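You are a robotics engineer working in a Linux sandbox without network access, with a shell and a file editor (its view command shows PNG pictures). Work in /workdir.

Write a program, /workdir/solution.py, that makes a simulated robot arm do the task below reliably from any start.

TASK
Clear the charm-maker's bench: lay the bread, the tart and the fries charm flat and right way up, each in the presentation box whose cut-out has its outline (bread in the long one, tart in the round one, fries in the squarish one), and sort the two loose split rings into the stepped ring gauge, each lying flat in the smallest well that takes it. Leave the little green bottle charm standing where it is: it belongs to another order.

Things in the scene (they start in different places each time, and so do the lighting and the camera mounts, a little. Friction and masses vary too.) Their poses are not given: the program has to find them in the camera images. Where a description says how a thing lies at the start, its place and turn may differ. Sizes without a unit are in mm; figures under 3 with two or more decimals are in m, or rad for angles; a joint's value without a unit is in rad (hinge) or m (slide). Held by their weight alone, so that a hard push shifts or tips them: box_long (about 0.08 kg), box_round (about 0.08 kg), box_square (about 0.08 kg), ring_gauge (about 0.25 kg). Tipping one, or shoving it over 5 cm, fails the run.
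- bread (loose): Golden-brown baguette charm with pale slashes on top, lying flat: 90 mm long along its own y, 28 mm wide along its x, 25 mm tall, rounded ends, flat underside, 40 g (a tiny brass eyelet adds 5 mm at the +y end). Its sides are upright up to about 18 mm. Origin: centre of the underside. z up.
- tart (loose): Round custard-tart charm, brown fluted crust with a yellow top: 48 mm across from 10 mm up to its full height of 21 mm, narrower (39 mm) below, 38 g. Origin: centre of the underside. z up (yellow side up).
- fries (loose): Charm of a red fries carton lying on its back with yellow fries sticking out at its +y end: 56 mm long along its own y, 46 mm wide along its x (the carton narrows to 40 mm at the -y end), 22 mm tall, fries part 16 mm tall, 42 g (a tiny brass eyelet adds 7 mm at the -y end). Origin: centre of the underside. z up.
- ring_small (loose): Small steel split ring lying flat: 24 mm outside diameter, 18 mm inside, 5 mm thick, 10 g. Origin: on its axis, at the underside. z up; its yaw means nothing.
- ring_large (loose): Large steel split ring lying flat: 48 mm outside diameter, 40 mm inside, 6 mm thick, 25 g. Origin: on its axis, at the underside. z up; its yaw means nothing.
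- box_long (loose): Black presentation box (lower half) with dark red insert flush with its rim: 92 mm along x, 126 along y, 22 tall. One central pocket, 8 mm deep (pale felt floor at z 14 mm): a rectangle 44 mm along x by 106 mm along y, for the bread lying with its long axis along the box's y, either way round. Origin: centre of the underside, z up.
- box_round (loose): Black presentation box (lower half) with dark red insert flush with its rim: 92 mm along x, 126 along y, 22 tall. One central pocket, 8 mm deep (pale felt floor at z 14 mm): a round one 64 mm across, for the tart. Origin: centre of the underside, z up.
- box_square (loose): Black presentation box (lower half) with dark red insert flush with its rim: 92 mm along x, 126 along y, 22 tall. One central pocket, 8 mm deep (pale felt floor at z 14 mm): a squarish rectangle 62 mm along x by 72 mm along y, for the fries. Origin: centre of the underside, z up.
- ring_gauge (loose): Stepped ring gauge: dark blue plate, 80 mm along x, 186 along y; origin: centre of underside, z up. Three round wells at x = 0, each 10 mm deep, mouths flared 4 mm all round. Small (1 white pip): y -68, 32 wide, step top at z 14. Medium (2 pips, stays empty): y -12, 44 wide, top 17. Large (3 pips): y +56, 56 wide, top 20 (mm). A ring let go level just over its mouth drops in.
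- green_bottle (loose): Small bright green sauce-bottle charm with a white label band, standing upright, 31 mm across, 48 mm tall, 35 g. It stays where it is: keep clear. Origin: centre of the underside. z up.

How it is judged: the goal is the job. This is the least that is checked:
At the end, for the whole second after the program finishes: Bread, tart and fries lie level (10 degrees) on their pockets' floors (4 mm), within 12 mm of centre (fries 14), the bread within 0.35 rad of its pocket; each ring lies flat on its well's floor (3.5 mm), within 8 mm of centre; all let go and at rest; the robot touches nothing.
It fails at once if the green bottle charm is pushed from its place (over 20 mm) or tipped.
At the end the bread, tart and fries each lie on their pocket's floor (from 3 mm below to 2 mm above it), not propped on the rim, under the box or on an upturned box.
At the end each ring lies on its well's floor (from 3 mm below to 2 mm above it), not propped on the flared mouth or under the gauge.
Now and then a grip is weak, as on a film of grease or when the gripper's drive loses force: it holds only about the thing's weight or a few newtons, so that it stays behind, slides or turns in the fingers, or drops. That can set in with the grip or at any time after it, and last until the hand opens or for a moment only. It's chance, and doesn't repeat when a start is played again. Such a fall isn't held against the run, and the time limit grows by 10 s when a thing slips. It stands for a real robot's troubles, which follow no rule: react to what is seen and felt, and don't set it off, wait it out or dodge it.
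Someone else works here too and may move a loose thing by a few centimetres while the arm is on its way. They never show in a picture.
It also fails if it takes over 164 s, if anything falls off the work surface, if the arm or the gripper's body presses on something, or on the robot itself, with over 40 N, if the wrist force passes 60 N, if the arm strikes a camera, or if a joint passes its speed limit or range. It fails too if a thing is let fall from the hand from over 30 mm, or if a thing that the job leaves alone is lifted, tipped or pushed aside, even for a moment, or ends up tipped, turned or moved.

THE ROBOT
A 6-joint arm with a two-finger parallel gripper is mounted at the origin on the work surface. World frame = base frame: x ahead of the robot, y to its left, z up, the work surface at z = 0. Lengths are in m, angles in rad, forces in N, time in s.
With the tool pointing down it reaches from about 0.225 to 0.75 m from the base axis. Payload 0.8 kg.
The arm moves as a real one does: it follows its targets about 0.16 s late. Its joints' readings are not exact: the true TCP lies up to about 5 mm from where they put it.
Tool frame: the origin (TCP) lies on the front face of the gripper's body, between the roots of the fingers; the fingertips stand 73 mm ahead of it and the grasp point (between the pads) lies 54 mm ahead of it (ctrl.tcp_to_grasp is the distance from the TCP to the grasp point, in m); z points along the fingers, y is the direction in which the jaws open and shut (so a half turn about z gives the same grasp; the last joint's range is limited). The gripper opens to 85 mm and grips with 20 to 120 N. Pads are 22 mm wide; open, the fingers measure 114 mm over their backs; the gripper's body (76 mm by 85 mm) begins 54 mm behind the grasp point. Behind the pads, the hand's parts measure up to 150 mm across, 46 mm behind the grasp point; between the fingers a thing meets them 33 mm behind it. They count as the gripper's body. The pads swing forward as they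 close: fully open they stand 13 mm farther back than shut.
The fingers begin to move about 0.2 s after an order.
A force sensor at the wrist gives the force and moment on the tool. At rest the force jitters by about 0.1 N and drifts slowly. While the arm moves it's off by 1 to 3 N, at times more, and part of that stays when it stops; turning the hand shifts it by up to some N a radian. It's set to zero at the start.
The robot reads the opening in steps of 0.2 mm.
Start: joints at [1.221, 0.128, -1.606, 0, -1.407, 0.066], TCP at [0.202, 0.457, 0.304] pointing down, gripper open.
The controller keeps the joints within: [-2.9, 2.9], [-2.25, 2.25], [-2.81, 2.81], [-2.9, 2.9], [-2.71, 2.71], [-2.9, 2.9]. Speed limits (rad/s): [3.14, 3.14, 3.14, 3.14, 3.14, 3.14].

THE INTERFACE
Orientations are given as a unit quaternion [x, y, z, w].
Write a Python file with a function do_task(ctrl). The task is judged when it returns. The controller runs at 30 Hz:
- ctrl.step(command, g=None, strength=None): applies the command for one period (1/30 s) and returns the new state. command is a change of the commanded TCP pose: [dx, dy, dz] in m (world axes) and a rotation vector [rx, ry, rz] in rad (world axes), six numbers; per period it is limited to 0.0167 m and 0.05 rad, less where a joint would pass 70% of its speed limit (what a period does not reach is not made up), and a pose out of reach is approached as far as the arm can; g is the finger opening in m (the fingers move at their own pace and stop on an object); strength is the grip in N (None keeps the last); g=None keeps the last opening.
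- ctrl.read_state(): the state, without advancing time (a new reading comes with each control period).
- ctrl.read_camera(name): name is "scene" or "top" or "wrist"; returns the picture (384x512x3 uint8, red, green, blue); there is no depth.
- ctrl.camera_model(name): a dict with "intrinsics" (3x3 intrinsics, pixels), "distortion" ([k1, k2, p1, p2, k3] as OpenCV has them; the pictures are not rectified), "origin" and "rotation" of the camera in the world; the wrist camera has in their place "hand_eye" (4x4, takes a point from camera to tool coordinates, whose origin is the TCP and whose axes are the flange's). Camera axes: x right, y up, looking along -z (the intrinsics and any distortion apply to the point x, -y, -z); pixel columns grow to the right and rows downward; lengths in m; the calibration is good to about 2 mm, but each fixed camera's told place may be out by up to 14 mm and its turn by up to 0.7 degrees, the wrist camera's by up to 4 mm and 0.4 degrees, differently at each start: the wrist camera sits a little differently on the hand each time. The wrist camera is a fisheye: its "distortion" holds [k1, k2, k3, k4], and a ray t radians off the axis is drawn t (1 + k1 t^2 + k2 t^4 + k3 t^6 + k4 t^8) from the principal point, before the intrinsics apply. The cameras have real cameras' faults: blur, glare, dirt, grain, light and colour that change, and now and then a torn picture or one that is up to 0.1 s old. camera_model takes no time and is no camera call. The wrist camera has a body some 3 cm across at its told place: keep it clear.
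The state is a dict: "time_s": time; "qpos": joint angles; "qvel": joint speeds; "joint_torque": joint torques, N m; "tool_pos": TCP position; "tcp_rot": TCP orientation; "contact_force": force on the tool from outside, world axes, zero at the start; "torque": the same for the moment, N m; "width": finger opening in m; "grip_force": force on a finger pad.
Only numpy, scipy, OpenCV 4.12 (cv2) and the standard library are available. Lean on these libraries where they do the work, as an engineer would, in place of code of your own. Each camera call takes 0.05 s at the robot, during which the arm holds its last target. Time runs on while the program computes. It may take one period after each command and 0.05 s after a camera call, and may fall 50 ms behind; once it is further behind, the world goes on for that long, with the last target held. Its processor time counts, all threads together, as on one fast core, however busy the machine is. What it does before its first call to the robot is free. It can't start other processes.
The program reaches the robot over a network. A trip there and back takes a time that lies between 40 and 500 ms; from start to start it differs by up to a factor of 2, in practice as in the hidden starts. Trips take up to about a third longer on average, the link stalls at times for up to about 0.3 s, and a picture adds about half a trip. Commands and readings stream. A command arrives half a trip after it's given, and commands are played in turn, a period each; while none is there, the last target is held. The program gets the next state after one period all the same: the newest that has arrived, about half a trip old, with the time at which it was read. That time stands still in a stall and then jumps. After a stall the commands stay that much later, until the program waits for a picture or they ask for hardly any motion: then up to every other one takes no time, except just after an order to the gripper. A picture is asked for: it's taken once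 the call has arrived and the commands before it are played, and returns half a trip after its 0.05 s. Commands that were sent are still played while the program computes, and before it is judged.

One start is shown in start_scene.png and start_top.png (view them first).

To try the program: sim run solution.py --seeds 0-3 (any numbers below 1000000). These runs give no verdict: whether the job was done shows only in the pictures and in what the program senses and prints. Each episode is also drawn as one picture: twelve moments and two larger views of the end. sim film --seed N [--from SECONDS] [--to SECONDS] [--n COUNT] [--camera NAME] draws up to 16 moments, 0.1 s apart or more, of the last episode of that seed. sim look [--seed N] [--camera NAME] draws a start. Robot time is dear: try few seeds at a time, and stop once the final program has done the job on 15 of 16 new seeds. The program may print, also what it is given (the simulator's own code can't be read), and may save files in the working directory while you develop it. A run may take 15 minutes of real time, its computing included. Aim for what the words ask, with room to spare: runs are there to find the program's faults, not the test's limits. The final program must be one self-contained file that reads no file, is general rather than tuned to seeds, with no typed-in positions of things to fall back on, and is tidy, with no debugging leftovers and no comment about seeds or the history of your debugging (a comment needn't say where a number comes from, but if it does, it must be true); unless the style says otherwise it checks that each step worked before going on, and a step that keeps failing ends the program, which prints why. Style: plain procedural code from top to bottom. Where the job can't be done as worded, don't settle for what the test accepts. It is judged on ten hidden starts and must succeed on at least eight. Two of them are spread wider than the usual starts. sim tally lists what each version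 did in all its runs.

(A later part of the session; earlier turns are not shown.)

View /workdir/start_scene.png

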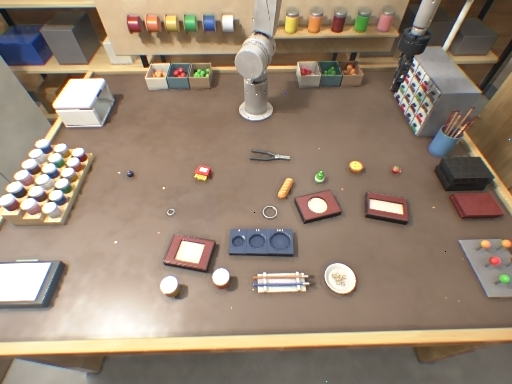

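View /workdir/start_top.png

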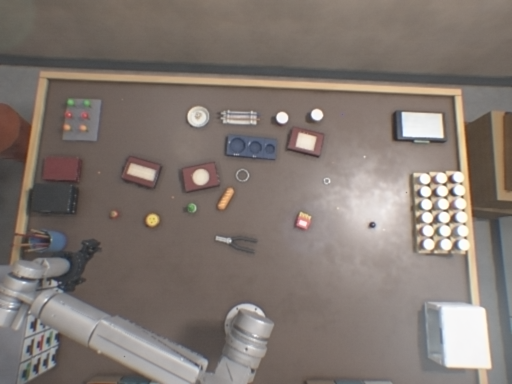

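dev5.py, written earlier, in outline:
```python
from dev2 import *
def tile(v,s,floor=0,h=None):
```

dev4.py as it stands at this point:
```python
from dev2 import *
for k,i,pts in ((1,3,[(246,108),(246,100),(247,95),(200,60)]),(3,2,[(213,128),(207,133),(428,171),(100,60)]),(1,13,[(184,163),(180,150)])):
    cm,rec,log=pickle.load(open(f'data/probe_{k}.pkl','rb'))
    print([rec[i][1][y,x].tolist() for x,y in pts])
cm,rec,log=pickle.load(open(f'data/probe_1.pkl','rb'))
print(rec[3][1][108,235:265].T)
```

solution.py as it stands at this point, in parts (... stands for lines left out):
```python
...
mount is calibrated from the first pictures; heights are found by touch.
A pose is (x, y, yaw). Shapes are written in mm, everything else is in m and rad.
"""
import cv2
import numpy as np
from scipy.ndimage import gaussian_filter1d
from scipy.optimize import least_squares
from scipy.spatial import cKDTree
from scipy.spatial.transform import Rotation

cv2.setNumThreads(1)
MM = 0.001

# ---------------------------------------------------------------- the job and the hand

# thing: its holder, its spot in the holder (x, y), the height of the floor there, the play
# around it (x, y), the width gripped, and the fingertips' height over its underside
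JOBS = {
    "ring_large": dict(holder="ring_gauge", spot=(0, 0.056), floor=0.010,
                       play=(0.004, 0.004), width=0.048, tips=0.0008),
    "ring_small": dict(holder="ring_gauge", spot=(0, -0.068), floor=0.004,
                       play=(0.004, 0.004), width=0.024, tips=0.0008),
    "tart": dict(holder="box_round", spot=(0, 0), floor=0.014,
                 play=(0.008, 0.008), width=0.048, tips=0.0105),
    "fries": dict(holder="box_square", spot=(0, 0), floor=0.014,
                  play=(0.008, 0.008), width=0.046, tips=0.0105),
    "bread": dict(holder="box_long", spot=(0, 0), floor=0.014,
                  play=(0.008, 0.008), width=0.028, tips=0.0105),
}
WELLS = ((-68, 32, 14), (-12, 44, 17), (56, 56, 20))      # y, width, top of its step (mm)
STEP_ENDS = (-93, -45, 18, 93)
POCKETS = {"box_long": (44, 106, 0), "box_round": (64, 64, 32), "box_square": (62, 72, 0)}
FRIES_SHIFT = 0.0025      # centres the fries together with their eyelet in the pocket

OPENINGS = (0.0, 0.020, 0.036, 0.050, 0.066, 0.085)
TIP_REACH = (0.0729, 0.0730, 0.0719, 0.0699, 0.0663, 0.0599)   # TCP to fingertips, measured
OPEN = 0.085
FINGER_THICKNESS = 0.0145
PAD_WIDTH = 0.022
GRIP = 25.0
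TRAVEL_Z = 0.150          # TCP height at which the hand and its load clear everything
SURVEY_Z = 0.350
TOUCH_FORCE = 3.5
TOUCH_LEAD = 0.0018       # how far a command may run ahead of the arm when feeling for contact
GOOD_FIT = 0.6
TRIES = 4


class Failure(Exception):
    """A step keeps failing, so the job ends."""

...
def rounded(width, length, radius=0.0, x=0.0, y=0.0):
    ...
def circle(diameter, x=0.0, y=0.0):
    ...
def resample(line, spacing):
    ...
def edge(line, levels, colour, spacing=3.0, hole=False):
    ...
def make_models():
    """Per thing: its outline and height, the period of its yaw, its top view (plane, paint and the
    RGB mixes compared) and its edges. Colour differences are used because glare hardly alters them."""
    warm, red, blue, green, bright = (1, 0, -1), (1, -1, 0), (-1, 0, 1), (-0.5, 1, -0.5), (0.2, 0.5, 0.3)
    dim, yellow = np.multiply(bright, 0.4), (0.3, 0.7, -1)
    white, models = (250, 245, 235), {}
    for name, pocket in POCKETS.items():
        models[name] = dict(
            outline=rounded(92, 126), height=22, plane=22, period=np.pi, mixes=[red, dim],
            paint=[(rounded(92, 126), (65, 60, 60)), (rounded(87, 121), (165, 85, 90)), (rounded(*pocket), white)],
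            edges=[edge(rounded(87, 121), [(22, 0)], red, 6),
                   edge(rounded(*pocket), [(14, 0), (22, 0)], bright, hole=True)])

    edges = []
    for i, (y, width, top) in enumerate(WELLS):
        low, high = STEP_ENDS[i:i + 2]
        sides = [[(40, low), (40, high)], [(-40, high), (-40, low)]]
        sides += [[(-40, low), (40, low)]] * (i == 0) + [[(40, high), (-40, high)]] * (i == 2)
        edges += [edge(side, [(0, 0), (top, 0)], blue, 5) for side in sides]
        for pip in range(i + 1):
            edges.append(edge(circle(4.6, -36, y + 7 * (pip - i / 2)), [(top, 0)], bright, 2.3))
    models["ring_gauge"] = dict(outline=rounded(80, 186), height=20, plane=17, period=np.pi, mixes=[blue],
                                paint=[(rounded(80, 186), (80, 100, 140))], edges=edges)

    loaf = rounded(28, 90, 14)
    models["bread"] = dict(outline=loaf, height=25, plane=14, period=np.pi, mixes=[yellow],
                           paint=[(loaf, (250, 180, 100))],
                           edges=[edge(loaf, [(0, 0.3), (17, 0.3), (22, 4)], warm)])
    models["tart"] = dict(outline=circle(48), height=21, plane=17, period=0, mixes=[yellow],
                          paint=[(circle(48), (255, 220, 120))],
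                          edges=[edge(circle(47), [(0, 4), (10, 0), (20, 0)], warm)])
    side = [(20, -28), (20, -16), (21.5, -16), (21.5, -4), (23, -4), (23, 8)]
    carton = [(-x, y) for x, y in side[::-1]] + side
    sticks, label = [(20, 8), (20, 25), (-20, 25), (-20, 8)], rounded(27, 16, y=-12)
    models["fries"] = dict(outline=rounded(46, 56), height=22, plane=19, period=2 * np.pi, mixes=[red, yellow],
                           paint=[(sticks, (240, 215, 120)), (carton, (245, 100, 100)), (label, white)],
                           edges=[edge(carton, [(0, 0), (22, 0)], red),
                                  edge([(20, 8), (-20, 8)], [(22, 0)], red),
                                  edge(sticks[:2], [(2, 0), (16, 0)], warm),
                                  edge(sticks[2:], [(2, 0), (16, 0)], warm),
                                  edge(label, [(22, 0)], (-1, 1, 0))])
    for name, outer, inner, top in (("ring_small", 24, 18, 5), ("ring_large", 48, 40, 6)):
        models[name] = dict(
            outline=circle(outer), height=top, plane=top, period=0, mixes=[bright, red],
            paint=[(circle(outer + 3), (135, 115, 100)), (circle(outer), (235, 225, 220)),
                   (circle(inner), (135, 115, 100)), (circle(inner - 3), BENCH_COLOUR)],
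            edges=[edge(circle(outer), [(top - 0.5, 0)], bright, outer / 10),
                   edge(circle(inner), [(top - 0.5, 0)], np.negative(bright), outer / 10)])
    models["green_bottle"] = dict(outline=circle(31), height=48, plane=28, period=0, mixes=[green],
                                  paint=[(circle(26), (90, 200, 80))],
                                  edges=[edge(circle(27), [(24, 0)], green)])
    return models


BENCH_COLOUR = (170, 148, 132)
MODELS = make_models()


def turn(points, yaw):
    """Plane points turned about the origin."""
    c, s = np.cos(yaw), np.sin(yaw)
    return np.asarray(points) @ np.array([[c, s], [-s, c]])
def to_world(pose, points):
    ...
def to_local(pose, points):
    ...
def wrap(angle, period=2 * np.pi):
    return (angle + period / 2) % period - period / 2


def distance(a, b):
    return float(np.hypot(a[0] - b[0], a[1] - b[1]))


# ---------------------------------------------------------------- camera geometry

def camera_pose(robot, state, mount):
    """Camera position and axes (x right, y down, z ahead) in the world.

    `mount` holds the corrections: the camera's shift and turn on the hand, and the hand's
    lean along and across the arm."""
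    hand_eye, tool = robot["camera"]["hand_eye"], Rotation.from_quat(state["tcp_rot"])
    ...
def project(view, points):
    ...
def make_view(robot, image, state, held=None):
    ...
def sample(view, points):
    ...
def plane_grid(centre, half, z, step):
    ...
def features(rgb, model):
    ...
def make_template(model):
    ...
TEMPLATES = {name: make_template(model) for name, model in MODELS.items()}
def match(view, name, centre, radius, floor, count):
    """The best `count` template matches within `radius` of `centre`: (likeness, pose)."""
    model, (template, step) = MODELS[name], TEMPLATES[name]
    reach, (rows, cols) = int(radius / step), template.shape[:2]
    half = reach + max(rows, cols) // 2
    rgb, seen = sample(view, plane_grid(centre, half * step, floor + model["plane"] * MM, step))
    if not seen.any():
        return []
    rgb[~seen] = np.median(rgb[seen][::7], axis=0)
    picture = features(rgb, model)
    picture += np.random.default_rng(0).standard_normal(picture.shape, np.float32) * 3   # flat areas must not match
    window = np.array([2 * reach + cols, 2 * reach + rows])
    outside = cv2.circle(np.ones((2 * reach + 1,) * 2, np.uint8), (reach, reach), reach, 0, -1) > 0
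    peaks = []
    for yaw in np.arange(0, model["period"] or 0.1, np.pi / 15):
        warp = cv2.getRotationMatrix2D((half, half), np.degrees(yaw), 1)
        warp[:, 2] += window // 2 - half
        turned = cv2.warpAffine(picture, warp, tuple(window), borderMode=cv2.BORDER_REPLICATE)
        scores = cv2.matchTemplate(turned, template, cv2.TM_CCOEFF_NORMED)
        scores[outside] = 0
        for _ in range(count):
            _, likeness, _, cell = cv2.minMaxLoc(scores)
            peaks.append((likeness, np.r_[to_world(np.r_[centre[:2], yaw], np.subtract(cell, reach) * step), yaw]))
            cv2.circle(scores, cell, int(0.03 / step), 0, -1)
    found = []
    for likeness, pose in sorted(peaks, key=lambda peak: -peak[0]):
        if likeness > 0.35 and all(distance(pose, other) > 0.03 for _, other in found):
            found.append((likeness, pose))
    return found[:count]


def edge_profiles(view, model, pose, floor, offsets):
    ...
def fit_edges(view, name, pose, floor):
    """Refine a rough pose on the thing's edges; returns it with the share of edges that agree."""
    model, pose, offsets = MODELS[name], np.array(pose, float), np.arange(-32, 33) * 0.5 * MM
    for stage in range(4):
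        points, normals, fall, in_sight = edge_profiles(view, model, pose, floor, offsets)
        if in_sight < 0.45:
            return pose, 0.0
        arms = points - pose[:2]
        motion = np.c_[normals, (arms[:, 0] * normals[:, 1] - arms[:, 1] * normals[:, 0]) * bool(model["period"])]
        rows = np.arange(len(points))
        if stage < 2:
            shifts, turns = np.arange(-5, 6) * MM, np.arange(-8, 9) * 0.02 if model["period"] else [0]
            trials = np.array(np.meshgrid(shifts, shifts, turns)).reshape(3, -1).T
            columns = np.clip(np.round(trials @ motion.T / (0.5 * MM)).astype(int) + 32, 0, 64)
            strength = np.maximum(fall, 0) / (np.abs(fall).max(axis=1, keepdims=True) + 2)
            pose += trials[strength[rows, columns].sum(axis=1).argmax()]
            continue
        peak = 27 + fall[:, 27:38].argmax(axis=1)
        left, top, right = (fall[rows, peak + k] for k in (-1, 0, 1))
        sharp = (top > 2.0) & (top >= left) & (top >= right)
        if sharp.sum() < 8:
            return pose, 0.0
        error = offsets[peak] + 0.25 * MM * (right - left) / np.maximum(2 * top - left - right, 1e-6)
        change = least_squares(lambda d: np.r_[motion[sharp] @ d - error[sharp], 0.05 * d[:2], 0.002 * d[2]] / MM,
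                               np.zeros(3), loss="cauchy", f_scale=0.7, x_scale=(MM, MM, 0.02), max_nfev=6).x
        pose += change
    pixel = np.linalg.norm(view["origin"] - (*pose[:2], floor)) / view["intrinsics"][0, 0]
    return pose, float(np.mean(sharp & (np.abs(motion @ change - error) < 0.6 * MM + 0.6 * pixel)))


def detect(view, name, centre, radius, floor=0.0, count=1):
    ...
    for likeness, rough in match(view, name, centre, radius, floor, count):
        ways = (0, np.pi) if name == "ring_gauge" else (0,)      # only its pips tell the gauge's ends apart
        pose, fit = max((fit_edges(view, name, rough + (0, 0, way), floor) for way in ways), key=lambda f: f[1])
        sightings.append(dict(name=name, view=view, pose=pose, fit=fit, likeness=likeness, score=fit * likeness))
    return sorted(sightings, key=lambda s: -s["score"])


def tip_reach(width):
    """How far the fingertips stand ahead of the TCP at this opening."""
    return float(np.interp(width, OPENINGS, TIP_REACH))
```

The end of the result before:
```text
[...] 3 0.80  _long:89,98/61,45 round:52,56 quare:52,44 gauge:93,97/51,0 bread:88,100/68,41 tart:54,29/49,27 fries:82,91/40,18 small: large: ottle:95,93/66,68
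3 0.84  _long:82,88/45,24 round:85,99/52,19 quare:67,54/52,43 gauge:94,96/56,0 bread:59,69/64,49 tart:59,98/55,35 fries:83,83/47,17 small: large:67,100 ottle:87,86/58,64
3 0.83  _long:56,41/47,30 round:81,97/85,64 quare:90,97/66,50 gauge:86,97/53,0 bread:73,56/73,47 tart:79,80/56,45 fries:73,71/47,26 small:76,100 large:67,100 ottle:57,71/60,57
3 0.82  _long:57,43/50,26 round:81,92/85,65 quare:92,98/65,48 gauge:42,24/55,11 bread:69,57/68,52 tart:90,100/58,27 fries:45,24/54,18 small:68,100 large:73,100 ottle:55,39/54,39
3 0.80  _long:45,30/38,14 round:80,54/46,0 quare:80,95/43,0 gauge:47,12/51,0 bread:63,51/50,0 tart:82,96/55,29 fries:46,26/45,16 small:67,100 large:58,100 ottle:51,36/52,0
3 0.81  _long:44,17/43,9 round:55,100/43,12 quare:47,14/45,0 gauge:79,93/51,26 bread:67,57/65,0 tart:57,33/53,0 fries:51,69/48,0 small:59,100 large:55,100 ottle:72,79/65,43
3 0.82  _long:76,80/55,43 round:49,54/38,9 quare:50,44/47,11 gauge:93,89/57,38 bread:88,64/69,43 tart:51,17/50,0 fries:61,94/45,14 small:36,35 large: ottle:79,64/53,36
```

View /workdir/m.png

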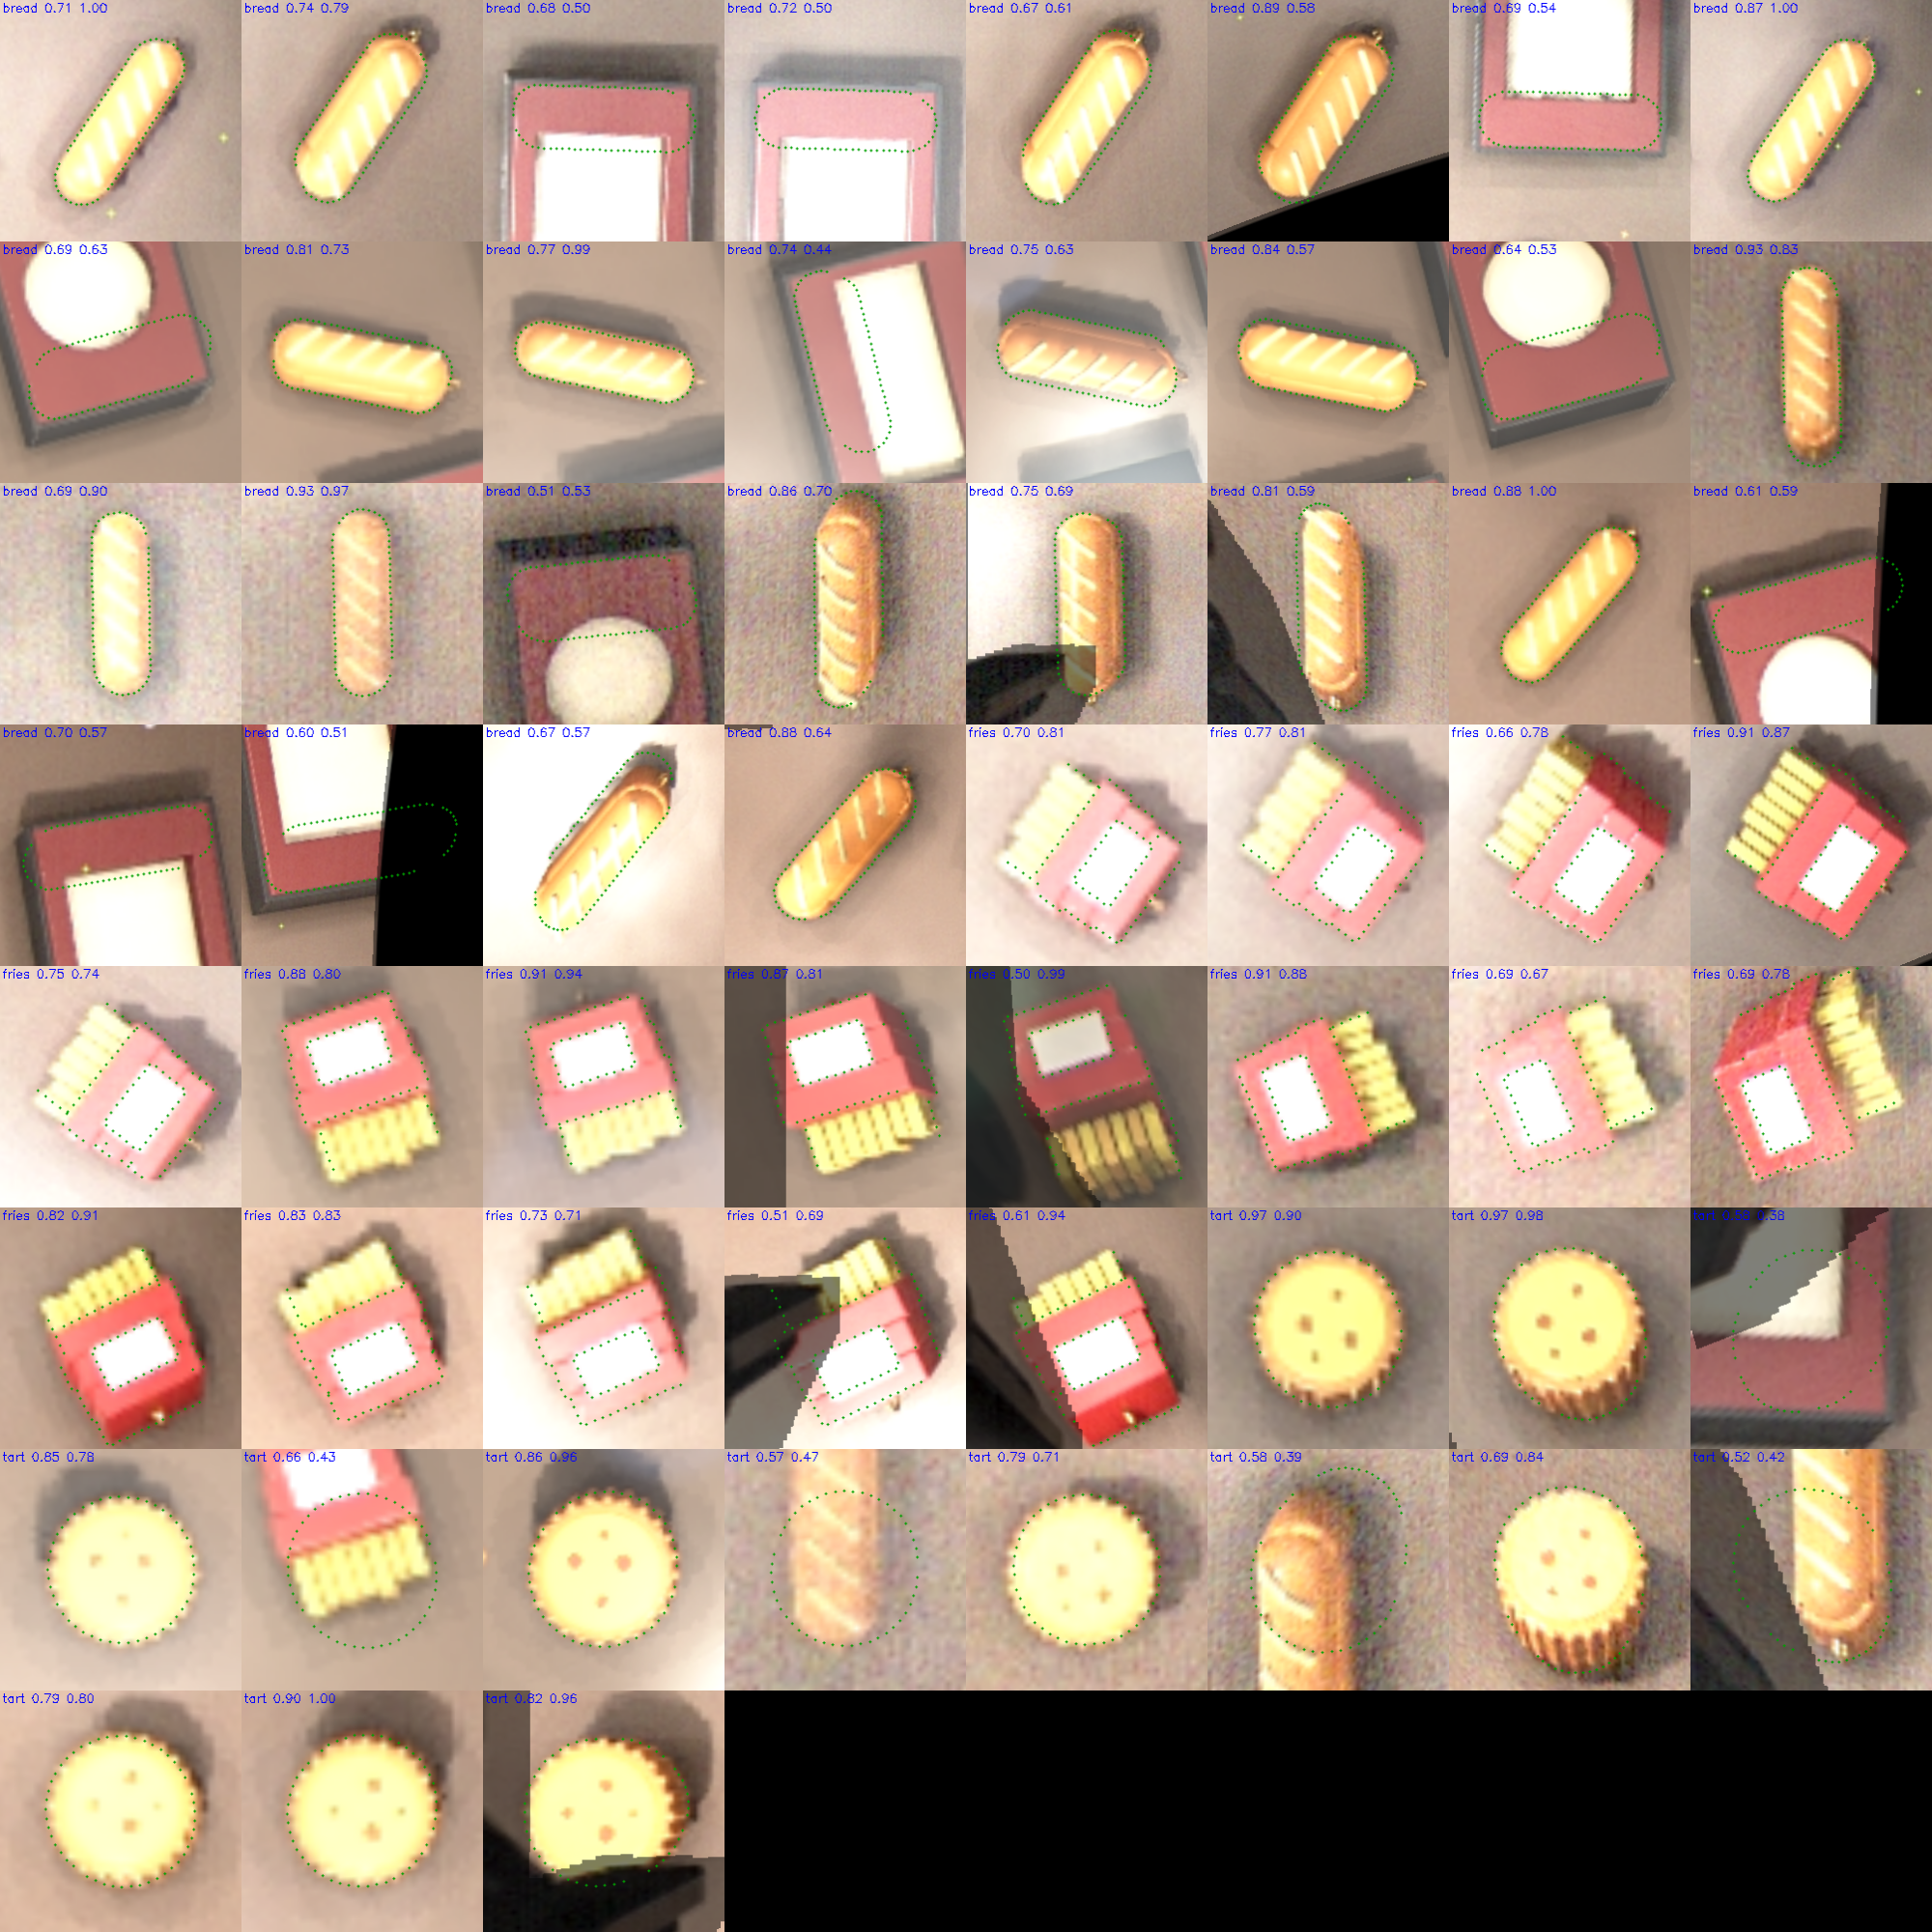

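```bash
cd /workdir; python3 - <<'E'
s=open('solution.py').read()
s=s.replace("(0.3, 0.7, -1)","(0, 1, -1)")
s=s.replace("[(0, 0.3), (17, 0.3), (22, 4)], warm","[(0, 0.3), (12, 0.3), (17, 1.4), (21, 4.2)], warm")
s=s.replace("np.float32) * 3 ","np.float32) * 5 ")
s=s.replace("from scipy.spatial import cKDTree\n","")
s=s.replace("if in_sight < 0.45:","if in_sight < 0.35:")
a=s.index("# thing: its holder");b=s.index("WELLS =")
s=s[:a]+'''# thing: its holder, the width it is gripped across, and the fingertips' height over its underside
JOBS = {
    "ring_large": dict(holder="ring_gauge", width=0.048, tips=0.0008),
    "ring_small": dict(holder="ring_gauge", width=0.024, tips=0.0008),
    "tart": dict(holder="box_round", width=0.048, tips=0.0105),
    "fries": dict(holder="box_square", width=0.046, tips=0.0105),
    "bread": dict(holder="box_long", width=0.028, tips=0.0105),
}
'''+s[b:]
s=s.replace('''BENCH_COLOUR = (170, 148, 132)
MODELS = make_models()
''','''def make_seats():
    """Per thing: the centre, outline, floor and rim of its pocket or well, in its holder's frame."""
    seats = {name: dict(centre=np.zeros(2), outline=rounded(*POCKETS[job["holder"]]), floor=0.014, rim=0.022)
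             for name, job in JOBS.items() if job["holder"] in POCKETS}
    for name, (y, width, top) in (("ring_small", WELLS[0]), ("ring_large", WELLS[2])):
        seats[name] = dict(centre=np.array([0, y * MM]), outline=circle(width, y=y),
                           floor=(top - 10) * MM, rim=top * MM)
    return seats


MODELS = make_models()
SEATS = make_seats()
''')
s=s.replace("STEP_ENDS =","BENCH_COLOUR = (170, 148, 132)\nSTEP_ENDS =")
a=s.index("def tip_reach")
s=s[:a].rstrip()+"\n"
s=s.replace("# ---------------------------------------------------------------- camera geometry\n",'''def depth_inside(outline, pose, point):
    """How far a world point lies inside an outline at `pose`; negative outside."""
    return cv2.pointPolygonTest(outline.astype(np.float32), tuple(to_local(pose, point[:2]) / MM), True) * MM


def tip_reach(width):
    """How far the fingertips stand ahead of the TCP at this opening."""
    return float(np.interp(width, OPENINGS, TIP_REACH))


# ---------------------------------------------------------------- camera geometry
''')
s=s.replace("""TRIES = 4
""","""TRIES = 5
REACH = (0.24, 0.72)
SURVEY_ROUNDS = (((0.37, 0.28), (0.40, 0.09), (0.40, -0.09), (0.37, -0.28)),
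                 ((0.27, -0.38), (0.28, -0.13), (0.28, 0.13), (0.27, 0.36), (0.48, 0.20), (0.48, -0.20)))
# where the camera may stand back to, in the hand's axes, when glare or the load hides a thing
STANDS = ((0.09, 0), (0.05, 0.09), (0.05, -0.09), (0.14, 0.07), (0.14, -0.07), (0.0, 0.13), (0.0, -0.13))
""").replace("GOOD_FIT = 0.6","GOOD_FIT = 0.7")
s+='''

def is_good(sighting):
    return sighting["fit"] >= GOOD_FIT and sighting["likeness"] >= 0.45


# ---------------------------------------------------------------- moving

def tick(robot, shift=(0, 0, 0), spin=0.0):
    """One control period. Notes where the load was lost if the fingers close past it."""
    state = robot["state"] = robot["ctrl"].step([*shift, 0, 0, spin], robot["opening"], GRIP)
    robot["position"] = robot["position"] + shift
    robot["yaw"] += spin
    if robot["held"] and state["width"] < JOBS[robot["held"]]["width"] - 0.009:
        robot["poses"][robot["held"]][:2] = state["tool_pos"][:2]
        robot["held"] = None
    return state


def hand_yaw(state):
    x_axis = Rotation.from_quat(state["tcp_rot"]).apply([1, 0, 0])
    return np.arctan2(x_axis[1], x_axis[0])


def glide(robot, hand, z, speed=0.35):
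    """Send the hand smoothly to a pose and TCP height, without waiting for it to arrive."""
    shift, spin = np.r_[hand[:2], z] - robot["position"], hand[2] - robot["yaw"]
    length = np.linalg.norm(shift)
    seconds = max(1.5 * length / speed, np.sqrt(6 * length / 1.8), 1.5 * abs(spin) / 1.4, np.sqrt(abs(spin)))
    phase = np.linspace(0, 1, int(seconds * 30) + 2)
    for share in np.diff(phase * phase * (3 - 2 * phase)):
        tick(robot, shift * share, spin * share)


def move(robot, hand, z, speed=0.35):
    """Move to a pose and TCP height and wait until the arm stands there."""
    for _ in range(3):
        glide(robot, hand, z, speed)
        for _ in range(40):
            state = tick(robot)
            yaw_error = wrap(hand_yaw(state) - robot["yaw"])
            if np.linalg.norm(state["tool_pos"] - robot["position"]) < 0.0006 and abs(yaw_error) < 0.004:
                return
        robot["position"] = np.array(state["tool_pos"])
        robot["yaw"] += yaw_error
    raise Failure(f"the arm does not reach {np.round(hand, 3)} at height {z:.3f}")


def here(robot):
    return np.r_[robot["position"][:2], robot["yaw"]]


def rise(robot):
    if robot["position"][2] < TRAVEL_Z - MM:
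        glide(robot, here(robot), TRAVEL_Z, 0.2)


def feel_down(robot, lowest):
    """Creep down until something is touched, then ease off. Returns the TCP height of the touch or None.

    Commands stay just ahead of the arm's readings, so a slow link cannot build up force."""
    rest = np.median([tick(robot)["contact_force"][2] for _ in range(5)])
    for _ in range(400):
        state = robot["state"]
        z = state["tool_pos"][2]
        if state["contact_force"][2] - rest > TOUCH_FORCE:
            tick(robot, (0, 0, z + 0.0006 - robot["position"][2]))
            return z
        if z < lowest + 0.0004:
            return None
        goal = max(robot["position"][2] - 0.0004, z - TOUCH_LEAD, lowest)
        tick(robot, (0, 0, goal - robot["position"][2]))
    raise Failure("the arm does not follow on the way down")


def set_fingers(robot, opening):
    """Order an opening and wait until the fingers have reached it or stopped on something."""
    robot["opening"], widths = opening, []
    for _ in range(75):
        state = tick(robot)
        widths.append(state["width"])
        pressing = opening < state["width"] and state["grip_force"] > 0.5 * GRIP
        if abs(state["width"] - opening) < 0.0006 or (pressing and len(widths) > 12 and np.ptp(widths[-5:]) < 0.0003):
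            break
    return state


def choose_yaw(robot, spot, yaw):
    """Of the two hand yaws that make the same grasp, the nearer one that suits the wrist."""
    bearing = np.arctan2(spot[1], spot[0])
    options = bearing + wrap(yaw - bearing, np.pi) + np.array([-np.pi, 0, np.pi])
    return min(options[np.abs(options - bearing) < 2.1], key=lambda option: abs(option - robot["yaw"]))


def snap(robot):
    image = robot["ctrl"].read_camera("wrist")
    return make_view(robot, image, tick(robot), robot["held"])


# ---------------------------------------------------------------- survey and calibration

def survey(robot, names):
    """Fly over the bench until all the named things are found; returns the sightings of them."""
    sightings, views = [], []
    others = [robot["poses"][name] for name in JOBS if name not in names]
    for stops in SURVEY_ROUNDS:
        for x, y in stops:
            rise(robot)
            move(robot, (x, y, 0.0), SURVEY_Z)
            views.append(snap(robot))
            for name in names:
                found = detect(views[-1], name, views[-1]["origin"] + (0.03, 0, 0), 0.27, count=2)
                sightings += [s for s in found if is_good(s) and np.hypot(*s["pose"][:2]) < REACH[1] + 0.05]
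        for s in sightings:
            s["peers"] = [t for t in sightings if t["name"] == s["name"] and distance(s["pose"], t["pose"]) < 0.025]
            s["support"] = s["score"] + 0.15 * sum(t["score"] for t in s["peers"])
        chosen = {}
        for s in sorted(sightings, key=lambda s: -s["support"]):
            taken = others + [t["pose"] for t in chosen.values()]
            if s["name"] not in chosen and all(distance(s["pose"], pose) > 0.025 for pose in taken):
                chosen[s["name"]] = s
        if len(chosen) == len(names):
            robot["poses"].update({name: s["pose"].copy() for name, s in chosen.items()})
            return views, [peer for s in chosen.values() for peer in s["peers"]]
    raise Failure("cannot find " + ", ".join(name for name in names if name not in chosen))


def calibrate(robot, sightings):
    """Correct the camera's mount so that all sightings of a thing agree.

    Turning the hand on the spot shows where its axis lies in the picture; the survey's
    long baseline gives the camera's height and tilt."""
    poses = robot["poses"]
    hub = min(poses.values(), key=lambda a: sum(min(distance(a, b), 0.2) for b in poses.values()))
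    hub = hub[:2] * np.clip(np.hypot(*hub[:2]), 0.35, 0.58) / np.hypot(*hub[:2])
    for spin in (-1.3, 0.0, 1.3):
        move(robot, (*hub, np.arctan2(hub[1], hub[0]) + spin), TRAVEL_Z + 0.03)
        view = snap(robot)
        for name, pose in poses.items():
            if distance(pose, view["origin"]) < 0.24:
                sightings += [s for s in detect(view, name, pose, 0.015) if is_good(s)]

    views = list({id(s["view"]): s["view"] for s in sightings}.values())
    which = [[view is s["view"] for view in views].index(True) for s in sightings]
    names = np.array([s["name"] for s in sightings])
    heights = np.array([MODELS[name]["plane"] * MM for name in names])
    rays = np.array([(np.r_[s["pose"][:2], z] - s["view"]["origin"]) @ s["view"]["axes"]
                     for s, z in zip(sightings, heights)])
    weights = np.where(names == "green_bottle", 0.1, 1) / (0.003 * np.linalg.norm(rays, axis=1))
    expected = np.array([0.003, 0.003, 0.005] + [0.005] * 5)

    def places(mount):
        origins, axes = (np.array(a)[which] for a in zip(*(camera_pose(robot, v["state"], mount) for v in views)))
        world = np.einsum("nij,nj->ni", axes, rays)
        return origins[:, :2] + world[:, :2] * ((heights - origins[:, 2]) / world[:, 2])[:, None]

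    def misfit(mount):
        spots = places(mount)
        for name in poses:
            spots[names == name] -= np.average(spots[names == name], 0, weights[names == name] ** 2)
        return np.r_[(spots * weights[:, None]).ravel(), mount / expected]

    result = least_squares(misfit, robot["mount"], loss="soft_l1", x_scale=expected, diff_step=None)
    robot["mount"] = result.x
    for name, pose in poses.items():
        pose[:2] = np.median(places(result.x)[names == name], axis=0)
    for view in views:
        view["origin"], view["axes"] = camera_pose(robot, view["state"], result.x)
    print(f"camera calibrated on {len(sightings)} sightings: shift {np.round(result.x[:3] / MM, 1)} mm")


def find_clutter(robot, views):
    """Points of the bench that most survey pictures show covered by something not in the job."""
    grid = plane_grid((0.45, 0.0), 0.51, 0.008, 0.003)
    odd, seen_by = np.zeros(grid.shape[:2]), np.zeros(grid.shape[:2])
    for view in views:
        view["origin"], view["axes"] = camera_pose(robot, view["state"], robot["mount"])
        rgb, seen = sample(view, grid)
        bench = cv2.medianBlur(rgb.astype(np.uint8), 27).astype(np.float32)
        ratio = np.log((cv2.GaussianBlur(rgb, (0, 0), 0.8) + 10) / (bench + 10))
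        seen &= (bench.min(axis=2) < 225) & (np.linalg.norm(grid - view["origin"], axis=2) < 0.54)
        odd += seen & ((np.ptp(ratio, axis=2) > 0.25) | (np.abs(ratio.mean(axis=2) + 0.1) > 0.4))
        seen_by += seen
    covered = cv2.morphologyEx((odd > 0.5 * seen_by).astype(np.uint8), cv2.MORPH_OPEN, np.ones((2, 2)))
    return np.array([point for point in grid[covered > 0][:, :2] if all(
        distance(point, pose) > 0.12 or depth_inside(MODELS[name]["outline"], pose, point) < -0.012
        for name, pose in robot["poses"].items())]).reshape(-1, 2)


# ---------------------------------------------------------------- looking closely

def floor_under(robot, name, pose):
    """Height of what a thing at `pose` lies on: its seat's floor, a holder's top or the bench."""
    if name not in JOBS:
        return 0.0
    if distance(pose, seat_pose(robot, name)) < 0.012:
        return SEATS[name]["floor"]
    for holder in {job["holder"] for job in JOBS.values()}:
        if depth_inside(MODELS[holder]["outline"], robot["poses"][holder], pose) > 0:
            return MODELS[holder]["plane"] * MM
    return 0.0


def seat_pose(robot, name):
    holder = robot["poses"][JOBS[name]["holder"]]
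    return np.r_[to_world(holder, SEATS[name]["centre"]), holder[2]]


def look(robot, name, yaw, stands, radius=0.07):
    """Find a thing near where it was, trying one viewpoint after another. Returns the view or None."""
    pose = robot["poses"][name]
    for stand in stands:
        hand = np.r_[pose[:2] - turn(stand, yaw), yaw]
        if not REACH[0] < np.hypot(*hand[:2]) < REACH[1]:
            continue
        rise(robot)
        move(robot, hand, TRAVEL_Z)
        view = snap(robot)
        for s in detect(view, name, pose, radius, floor_under(robot, name, pose), count=2):
            if is_good(s):
                robot["poses"][name] = fit_edges(view, name, s["pose"], floor_under(robot, name, s["pose"]))[0]
                return view
    return None


def find(robot, name, yaw, stands):
    """Measure a thing's pose from close by, searching the whole bench if it is not where it was."""
    view = look(robot, name, yaw, stands)
    if view is None:
        print(f"{name} is not where it was: searching the bench")
        survey(robot, [name])
        view = look(robot, name, yaw, stands)
    if view is None:
        raise Failure(f"cannot get a clear view of {name}")
    return view


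def approach(robot, name, plan, stands):
    """Bring the hand just over its goal at a thing that may have been moved meanwhile.

    `plan` gives the goal for the thing's latest pose. Returns it, and whether a last
    picture from there confirmed the pose."""
    for attempt in range(TRIES):
        before = robot["poses"][name].copy()
        find(robot, name, plan()["hand"][2], stands)
        if attempt == 0 and distance(before, robot["poses"][name]) > 0.012:
            continue
        goal, pose = plan(), robot["poses"][name]
        robot["opening"] = goal["opening"]
        glide(robot, goal["hand"], TRAVEL_Z)
        move(robot, goal["hand"], goal["hover"], 0.2)
        now, fit = fit_edges(snap(robot), name, pose, floor_under(robot, name, pose))
        confirmed = fit >= GOOD_FIT and distance(now, pose) < 0.003
        if confirmed or (attempt > 0 and distance(before, pose) < 0.003):
            return goal, confirmed
        if not robot["held"]:
            rise(robot)
            robot["opening"] = OPEN
    raise Failure(f"{name} does not stay in one place")


# ---------------------------------------------------------------- picking and placing

def plan_grasp(robot, name):
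    """The hand pose and opening that leave the fingers most room among the neighbours."""
    pose, job, floor = robot["poses"][name], JOBS[name], floor_under(robot, name, robot["poses"][name])
    obstacles = [robot["clutter"]]
    for other, model in MODELS.items():
        if other != name and (floor == 0 or other == "green_bottle"):
            outline = circle(55) if other == "green_bottle" else model["outline"]    # it reaches the knuckles
            obstacles.append(to_world(robot["poses"][other], resample(outline, 3)[0] * MM))
    obstacles = np.vstack(obstacles)
    yaws = [pose[2] + np.pi / 2] if MODELS[name]["period"] else np.arange(0, np.pi, np.pi / 18)
    slides = {"bread": (0, -0.008, 0.008, -0.016, 0.016), "fries": (0.001,)}.get(name, (0,))
    options = []
    for yaw in yaws:
        for slide in slides:
            hand = np.r_[to_world(pose, (0, slide)), choose_yaw(robot, pose, yaw)]
            for gap in (0.009, 0.006, 0.003):
                extent = (PAD_WIDTH / 2, job["width"] / 2 + gap + FINGER_THICKNESS)
                beyond = np.abs(to_local(hand, obstacles)) - extent
                room = (np.linalg.norm(np.maximum(beyond, 0), axis=1) + np.minimum(beyond.max(axis=1), 0)).min()
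                merit = (min(room, gap) + 0.2 * min(room, 0.02) - 0.15 * abs(slide)
                         - 0.001 * abs(hand[2] - robot["yaw"]))
                options.append(dict(merit=merit, hand=hand, opening=job["width"] + 2 * gap, room=room, floor=floor))
    best = max(options, key=lambda option: option["merit"])
    best["hover"] = robot["bench"] + floor + 0.034 + tip_reach(best["opening"])
    return best


def pick(robot, name):
    """Grip a thing and lift it. Returns its pose in the hand's frame, or None if it did not come along."""
    job = JOBS[name]
    robot["opening"] = OPEN
    goal, confirmed = approach(robot, name, lambda: plan_grasp(robot, name), ((0.02, 0),) + STANDS)
    hand, on_bench = goal["hand"], goal["floor"] == 0
    reach_open, reach_shut = tip_reach(goal["opening"]), tip_reach(job["width"])
    surface = robot["bench"] + goal["floor"]
    free_way = confirmed and goal["room"] > 0.0 and on_bench
    if job["tips"] < 0.005 or not on_bench:
        if free_way:
            move(robot, hand, surface + robot["bench_doubt"] + reach_open, 0.08)
        touch = feel_down(robot, surface - 0.012 + reach_open)
        if touch is None or (on_bench and touch - reach_open - surface > robot["bench_doubt"]):
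            print(f"{name}: the fingertips did not land where they should")
            return None
        if on_bench:
            robot["bench"], robot["bench_doubt"] = touch - reach_open, 0.005
        move(robot, hand, touch - reach_open + min(job["tips"], 0.0015) + reach_shut)
    elif free_way:
        move(robot, hand, surface + job["tips"] + reach_shut, 0.06)
    elif feel_down(robot, surface + job["tips"] + reach_shut) is not None:
        print(f"{name}: a finger landed on something")
        return None

    state = set_fingers(robot, job["width"] - 0.015)
    if abs(state["width"] - job["width"]) > 0.007:
        print(f"{name}: the fingers stopped at {state['width'] / MM:.0f} mm")
        set_fingers(robot, goal["opening"])
        return None
    pose, robot["held"] = robot["poses"][name], name
    in_hand = np.array([to_local(hand, pose[:2])[0], 0, np.round((pose[2] - hand[2]) / (np.pi / 2)) * np.pi / 2])
    move(robot, hand, TRAVEL_Z, 0.15)
    if not robot["held"]:
        print(f"{name} slipped out while being lifted")
        return None
    return in_hand


def plan_release(robot, name, in_hand):
    """The hand pose that puts the load over the middle of its seat."""
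    seat = seat_pose(robot, name)
    if name == "tart":
        yaw = choose_yaw(robot, seat, robot["yaw"])
    else:
        yaw = choose_yaw(robot, seat, seat[2] + np.pi / 2)      # jaws across the holder's long side
    offset = in_hand[:2] - (turn((0, FRIES_SHIFT), in_hand[2]) if name == "fries" else 0)
    load = tip_reach(JOBS[name]["width"]) + JOBS[name]["tips"]
    return dict(hand=np.r_[seat[:2] - turn(offset, yaw), yaw], opening=robot["opening"], load=load,
                hover=robot["bench"] + SEATS[name]["rim"] + 0.018 + load)


def place(robot, name, in_hand):
    """Lower the load until it, or the fingertips holding a ring, meet the seat, and let go."""
    job, seat = JOBS[name], SEATS[name]
    goal, confirmed = approach(robot, job["holder"], lambda: plan_release(robot, name, in_hand), STANDS)
    if robot["held"]:
        move(robot, goal["hand"], robot["bench"] + seat["rim"] + (0.004 if confirmed else 0.008) + goal["load"], 0.05)
    if not robot["held"]:
        print(f"{name} fell out of the hand")
        return
    touch = feel_down(robot, robot["bench"] + seat["floor"] - 0.005 + goal["load"])
    robot["held"], robot["poses"][name] = None, seat_pose(robot, name)
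    set_fingers(robot, job["width"] + 0.012)


def is_seated(robot, name):
    """Look whether a thing lies wholly inside its pocket or well."""
    holder, seat = JOBS[name]["holder"], SEATS[name]
    rise(robot)
    robot["opening"] = OPEN
    view = find(robot, name, robot["yaw"], ((0.06, 0),) + STANDS[1:])
    pose, fit = fit_edges(view, holder, robot["poses"][holder], 0.0)
    if fit >= GOOD_FIT:
        robot["poses"][holder] = pose
    corners = to_world(robot["poses"][name], MODELS[name]["outline"] * MM)
    room = min(depth_inside(seat["outline"], robot["poses"][holder], corner) for corner in corners)
    print(f"{name} is {distance(robot['poses'][name], seat_pose(robot, name)) / MM:.1f} mm from the middle "
          f"of its seat at {robot['state']['time_s']:.0f} s")
    return room > -0.0012


def put_away(robot, name):
    for _ in range(TRIES):
        in_hand = pick(robot, name)
        if in_hand is None:
            rise(robot)
            continue
        place(robot, name, in_hand)
        if is_seated(robot, name):
            return
    raise Failure(f"{name} is still not in its place after {TRIES} tries")


def do_task(ctrl):
    state = ctrl.read_state()
    robot = dict(ctrl=ctrl, camera=ctrl.camera_model("wrist"), mount=np.zeros(8), state=state,
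                 position=np.array(state["tool_pos"]), yaw=hand_yaw(state), opening=OPEN, held=None,
                 bench=0.0, bench_doubt=0.008,      # the bench's height as the fingertips find it
                 poses={})
    try:
        views, sightings = survey(robot, list(MODELS))
        calibrate(robot, sightings)
        robot["clutter"] = find_clutter(robot, views)
        for name in JOBS:
            put_away(robot, name)
        print("the bench is cleared")
    except Failure as reason:
        print("stopped:", reason)
    rise(robot)
'''
open('solution.py','w').write(s)
E
cat > hook.py <<'E'


import pickle, os, time as _t
_REC=dict(ev=[],log=[])
def _T(): return _R['state']['time_s']
_R={}
def _wrap(n,f):
    g=globals()[n]
    def w(*a,**k):
        r=g(*a,**k); f(r,*a,**k); return r
    globals()[n]=w
def _tick(r,robot,*a,**k):
    global _R; _R=robot; _REC['log'].append((r['time_s'],*robot['position'],*r['tool_pos'],r['contact_force'][2],r['width'],r['grip_force']))
_wrap('tick',_tick)
_wrap('snap',lambda v,robot:_REC['ev'].append(dict(t=_T(),image=v['image'].astype('u1'),state=v['state'],mount=robot['mount'].copy(),held=robot['held'],poses={k:p.copy() for k,p in robot['poses'].items()},fits=[])))
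_wrap('fit_edges',lambda r,view,name,pose,floor:_REC['ev'][-1]['fits'].append((name,np.array(pose),r[0].copy(),r[1],floor)))
_wrap('feel_down',lambda r,robot,lowest:print(f'   [{_T():.1f}] touch',None if r is None else round((r-lowest)*1e3,1),'above lowest; bench',round(robot['bench']*1e3,1)))
_wrap('set_fingers',lambda r,robot,o:print(f"   [{_T():.1f}] fingers {r['width']*1e3:.1f} {r['grip_force']:.1f}N"))
def _ap(r,robot,name,*a):
    f=_REC['ev'][-1]['fits'][-1]; print(f"   [{_T():.1f}] approach {name} conf={r[1]} fit={f[3]:.2f} d={np.round(to_local(r[0]['hand'],f[2][:2])*1e3-to_local(r[0]['hand'],f[1][:2])*1e3,1)} room={r[0].get('room',0)*1e3:.0f} open={r[0]['opening']*1e3:.0f}")
_wrap('approach',_ap)
_wrap('calibrate',lambda r,robot,s:print(f'   [{_T():.1f}]',np.round(robot['mount']*1e3,1),{k:np.round(p,3).tolist() for k,p in robot['poses'].items()}))
_do=do_task
def do_task(ctrl):
    try: _do(ctrl)
    finally:
        _REC.update(camera=_R['camera'],clutter=_R.get('clutter'),mount=_R['mount'])
        fn='runs/r%03d.pkl'%len(os.listdir('runs')); pickle.dump(_REC,open(fn,'wb')); print(fn)
E
mkdir -p runs; cat > go.sh <<'E'
cat solution.py hook.py > dev_run.py; sim run dev_run.py --seeds $1
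E
cat > dev6.py <<'E'
from dev5 import *
import solution as S
out=[]
for k in (1,2,3):
    cm,rec,log=pickle.load(open(f'data/probe_{k}.pkl','rb'))
    W=[r for r in rec if r[0]=='wrist']; W=W[:4]+W[-3:]
    robot=dict(camera=cm['wrist'],mount=np.zeros(8),poses={})
    it=iter(W); S.move=lambda *a:0; S.rise=lambda *a:0; S.snap=lambda r:(lambda x:make_view(r,x[1],x[2]))(next(it))
    t=time.time();v,s=survey(robot,list(MODELS)); t1=time.time(); calibrate(robot,s); t2=time.time();c=find_clutter(robot,v); print(t1-t,t2-t1,time.time()-t2,robot['mount']*1e3,{k:(p*[1e3,1e3,57]) for k,p in robot['poses'].items()})
    im=sample(v[1],plane_grid((.45,0),.5,.008,.001))[0][...,::-1].astype('u1').copy(); im[:500]=sample(v[2],plane_grid((.45,0),.5,.008,.001))[0][:500,:,::-1]
    for p in c: cv2.circle(im,tuple(((p-(.45,0))*1e3+500).astype(int)),1,(255,0,255),-1)
    for n,p in robot['poses'].items(): cv2.polylines(im,[((to_world(p,MODELS[n]['outline']*MM)-(.45,0))*1e3+500).astype('i4')],1,(0,255,0))
    out.append(im[:,250:850])
cv2.imwrite('m.png',np.hstack(out))
E
OMP_NUM_THREADS=1 python3 dev6.py
```

```text
camera calibrated on 31 sightings: shift [-0.1  0.   0.5] mm
2.7081995010375977 0.3413853645324707 0.17751073837280273 [-0.1  0.   0.5 -1.1  1.8 -6.8 -7.8  0.2] {'box_round': array([548.8,  50.3, 163.9]), 'box_long': array([ 616.4, -159.1,  165.2]), 'green_bottle': array([ 390.7, -319. ,    0. ]), 'bread': array([515.4, -73. , 101.2]), 'fries': array([ 393.9, -221. ,  341.2]), 'box_square': array([622.1, 296.4, 167. ]), 'ring_small': array([445.3, 175.1,   0. ]), 'ring_gauge': array([ 482. , -379.1,    4.6]), 'tart': array([489.6, 288. ,   0. ]), 'ring_large': array([431.5, 364.6,   0. ])}
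camera calibrated on 29 sightings: shift [-0.  -0.   4.4] mm
2.490556240081787 0.34000301361083984 0.15836358070373535 [-0.  -0.   4.4 -2.   0.6 -2.6 -9.   1.1] {'box_round': array([599.8,  -4.4, 173.3]), 'ring_small': array([499.5, 142.9,   0. ]), 'bread': array([430.5,  32.3,  -1.6]), 'green_bottle': array([ 435.6, -337.2,    0. ]), 'box_long': array([607.8, 191.7,  -4.3]), 'box_square': array([544.6, 373.7,  12.1]), 'fries': array([467.3, 221.3, 247.6]), 'ring_large': array([377.6, 238.5,   0. ]), 'ring_gauge': array([ 652.7, -209.3,   10.3]), 'tart': array([ 488.9, -185.8,    0. ])}
camera calibrated on 37 sightings: shift [-0.1 -0.  -0.4] mm
2.6548502445220947 0.389634370803833 0.16854262351989746 [-0.1 -0.  -0.4 -2.1 -0.  -5.8 -9.   1.4] {'ring_gauge': array([597.4, 114.7,  11.7]), 'tart': array([ 394.5, -161.4,    0. ]), 'bread': array([469.2, 185.9,  40.7]), 'box_square': array([ 621.7, -321.2,  170. ]), 'green_bottle': array([402.4, 294.5,   0. ]), 'box_long': array([545.9, 363.1, 171.9]), 'box_round': array([ 652.8, -122.9,  163.6]), 'fries': array([437.4,  72.4, 153.4]), 'ring_large': array([549.9, -83.3,   0. ]), 'ring_small': array([ 435.2, -222.6,    0. ])}
```

View /workdir/m.png

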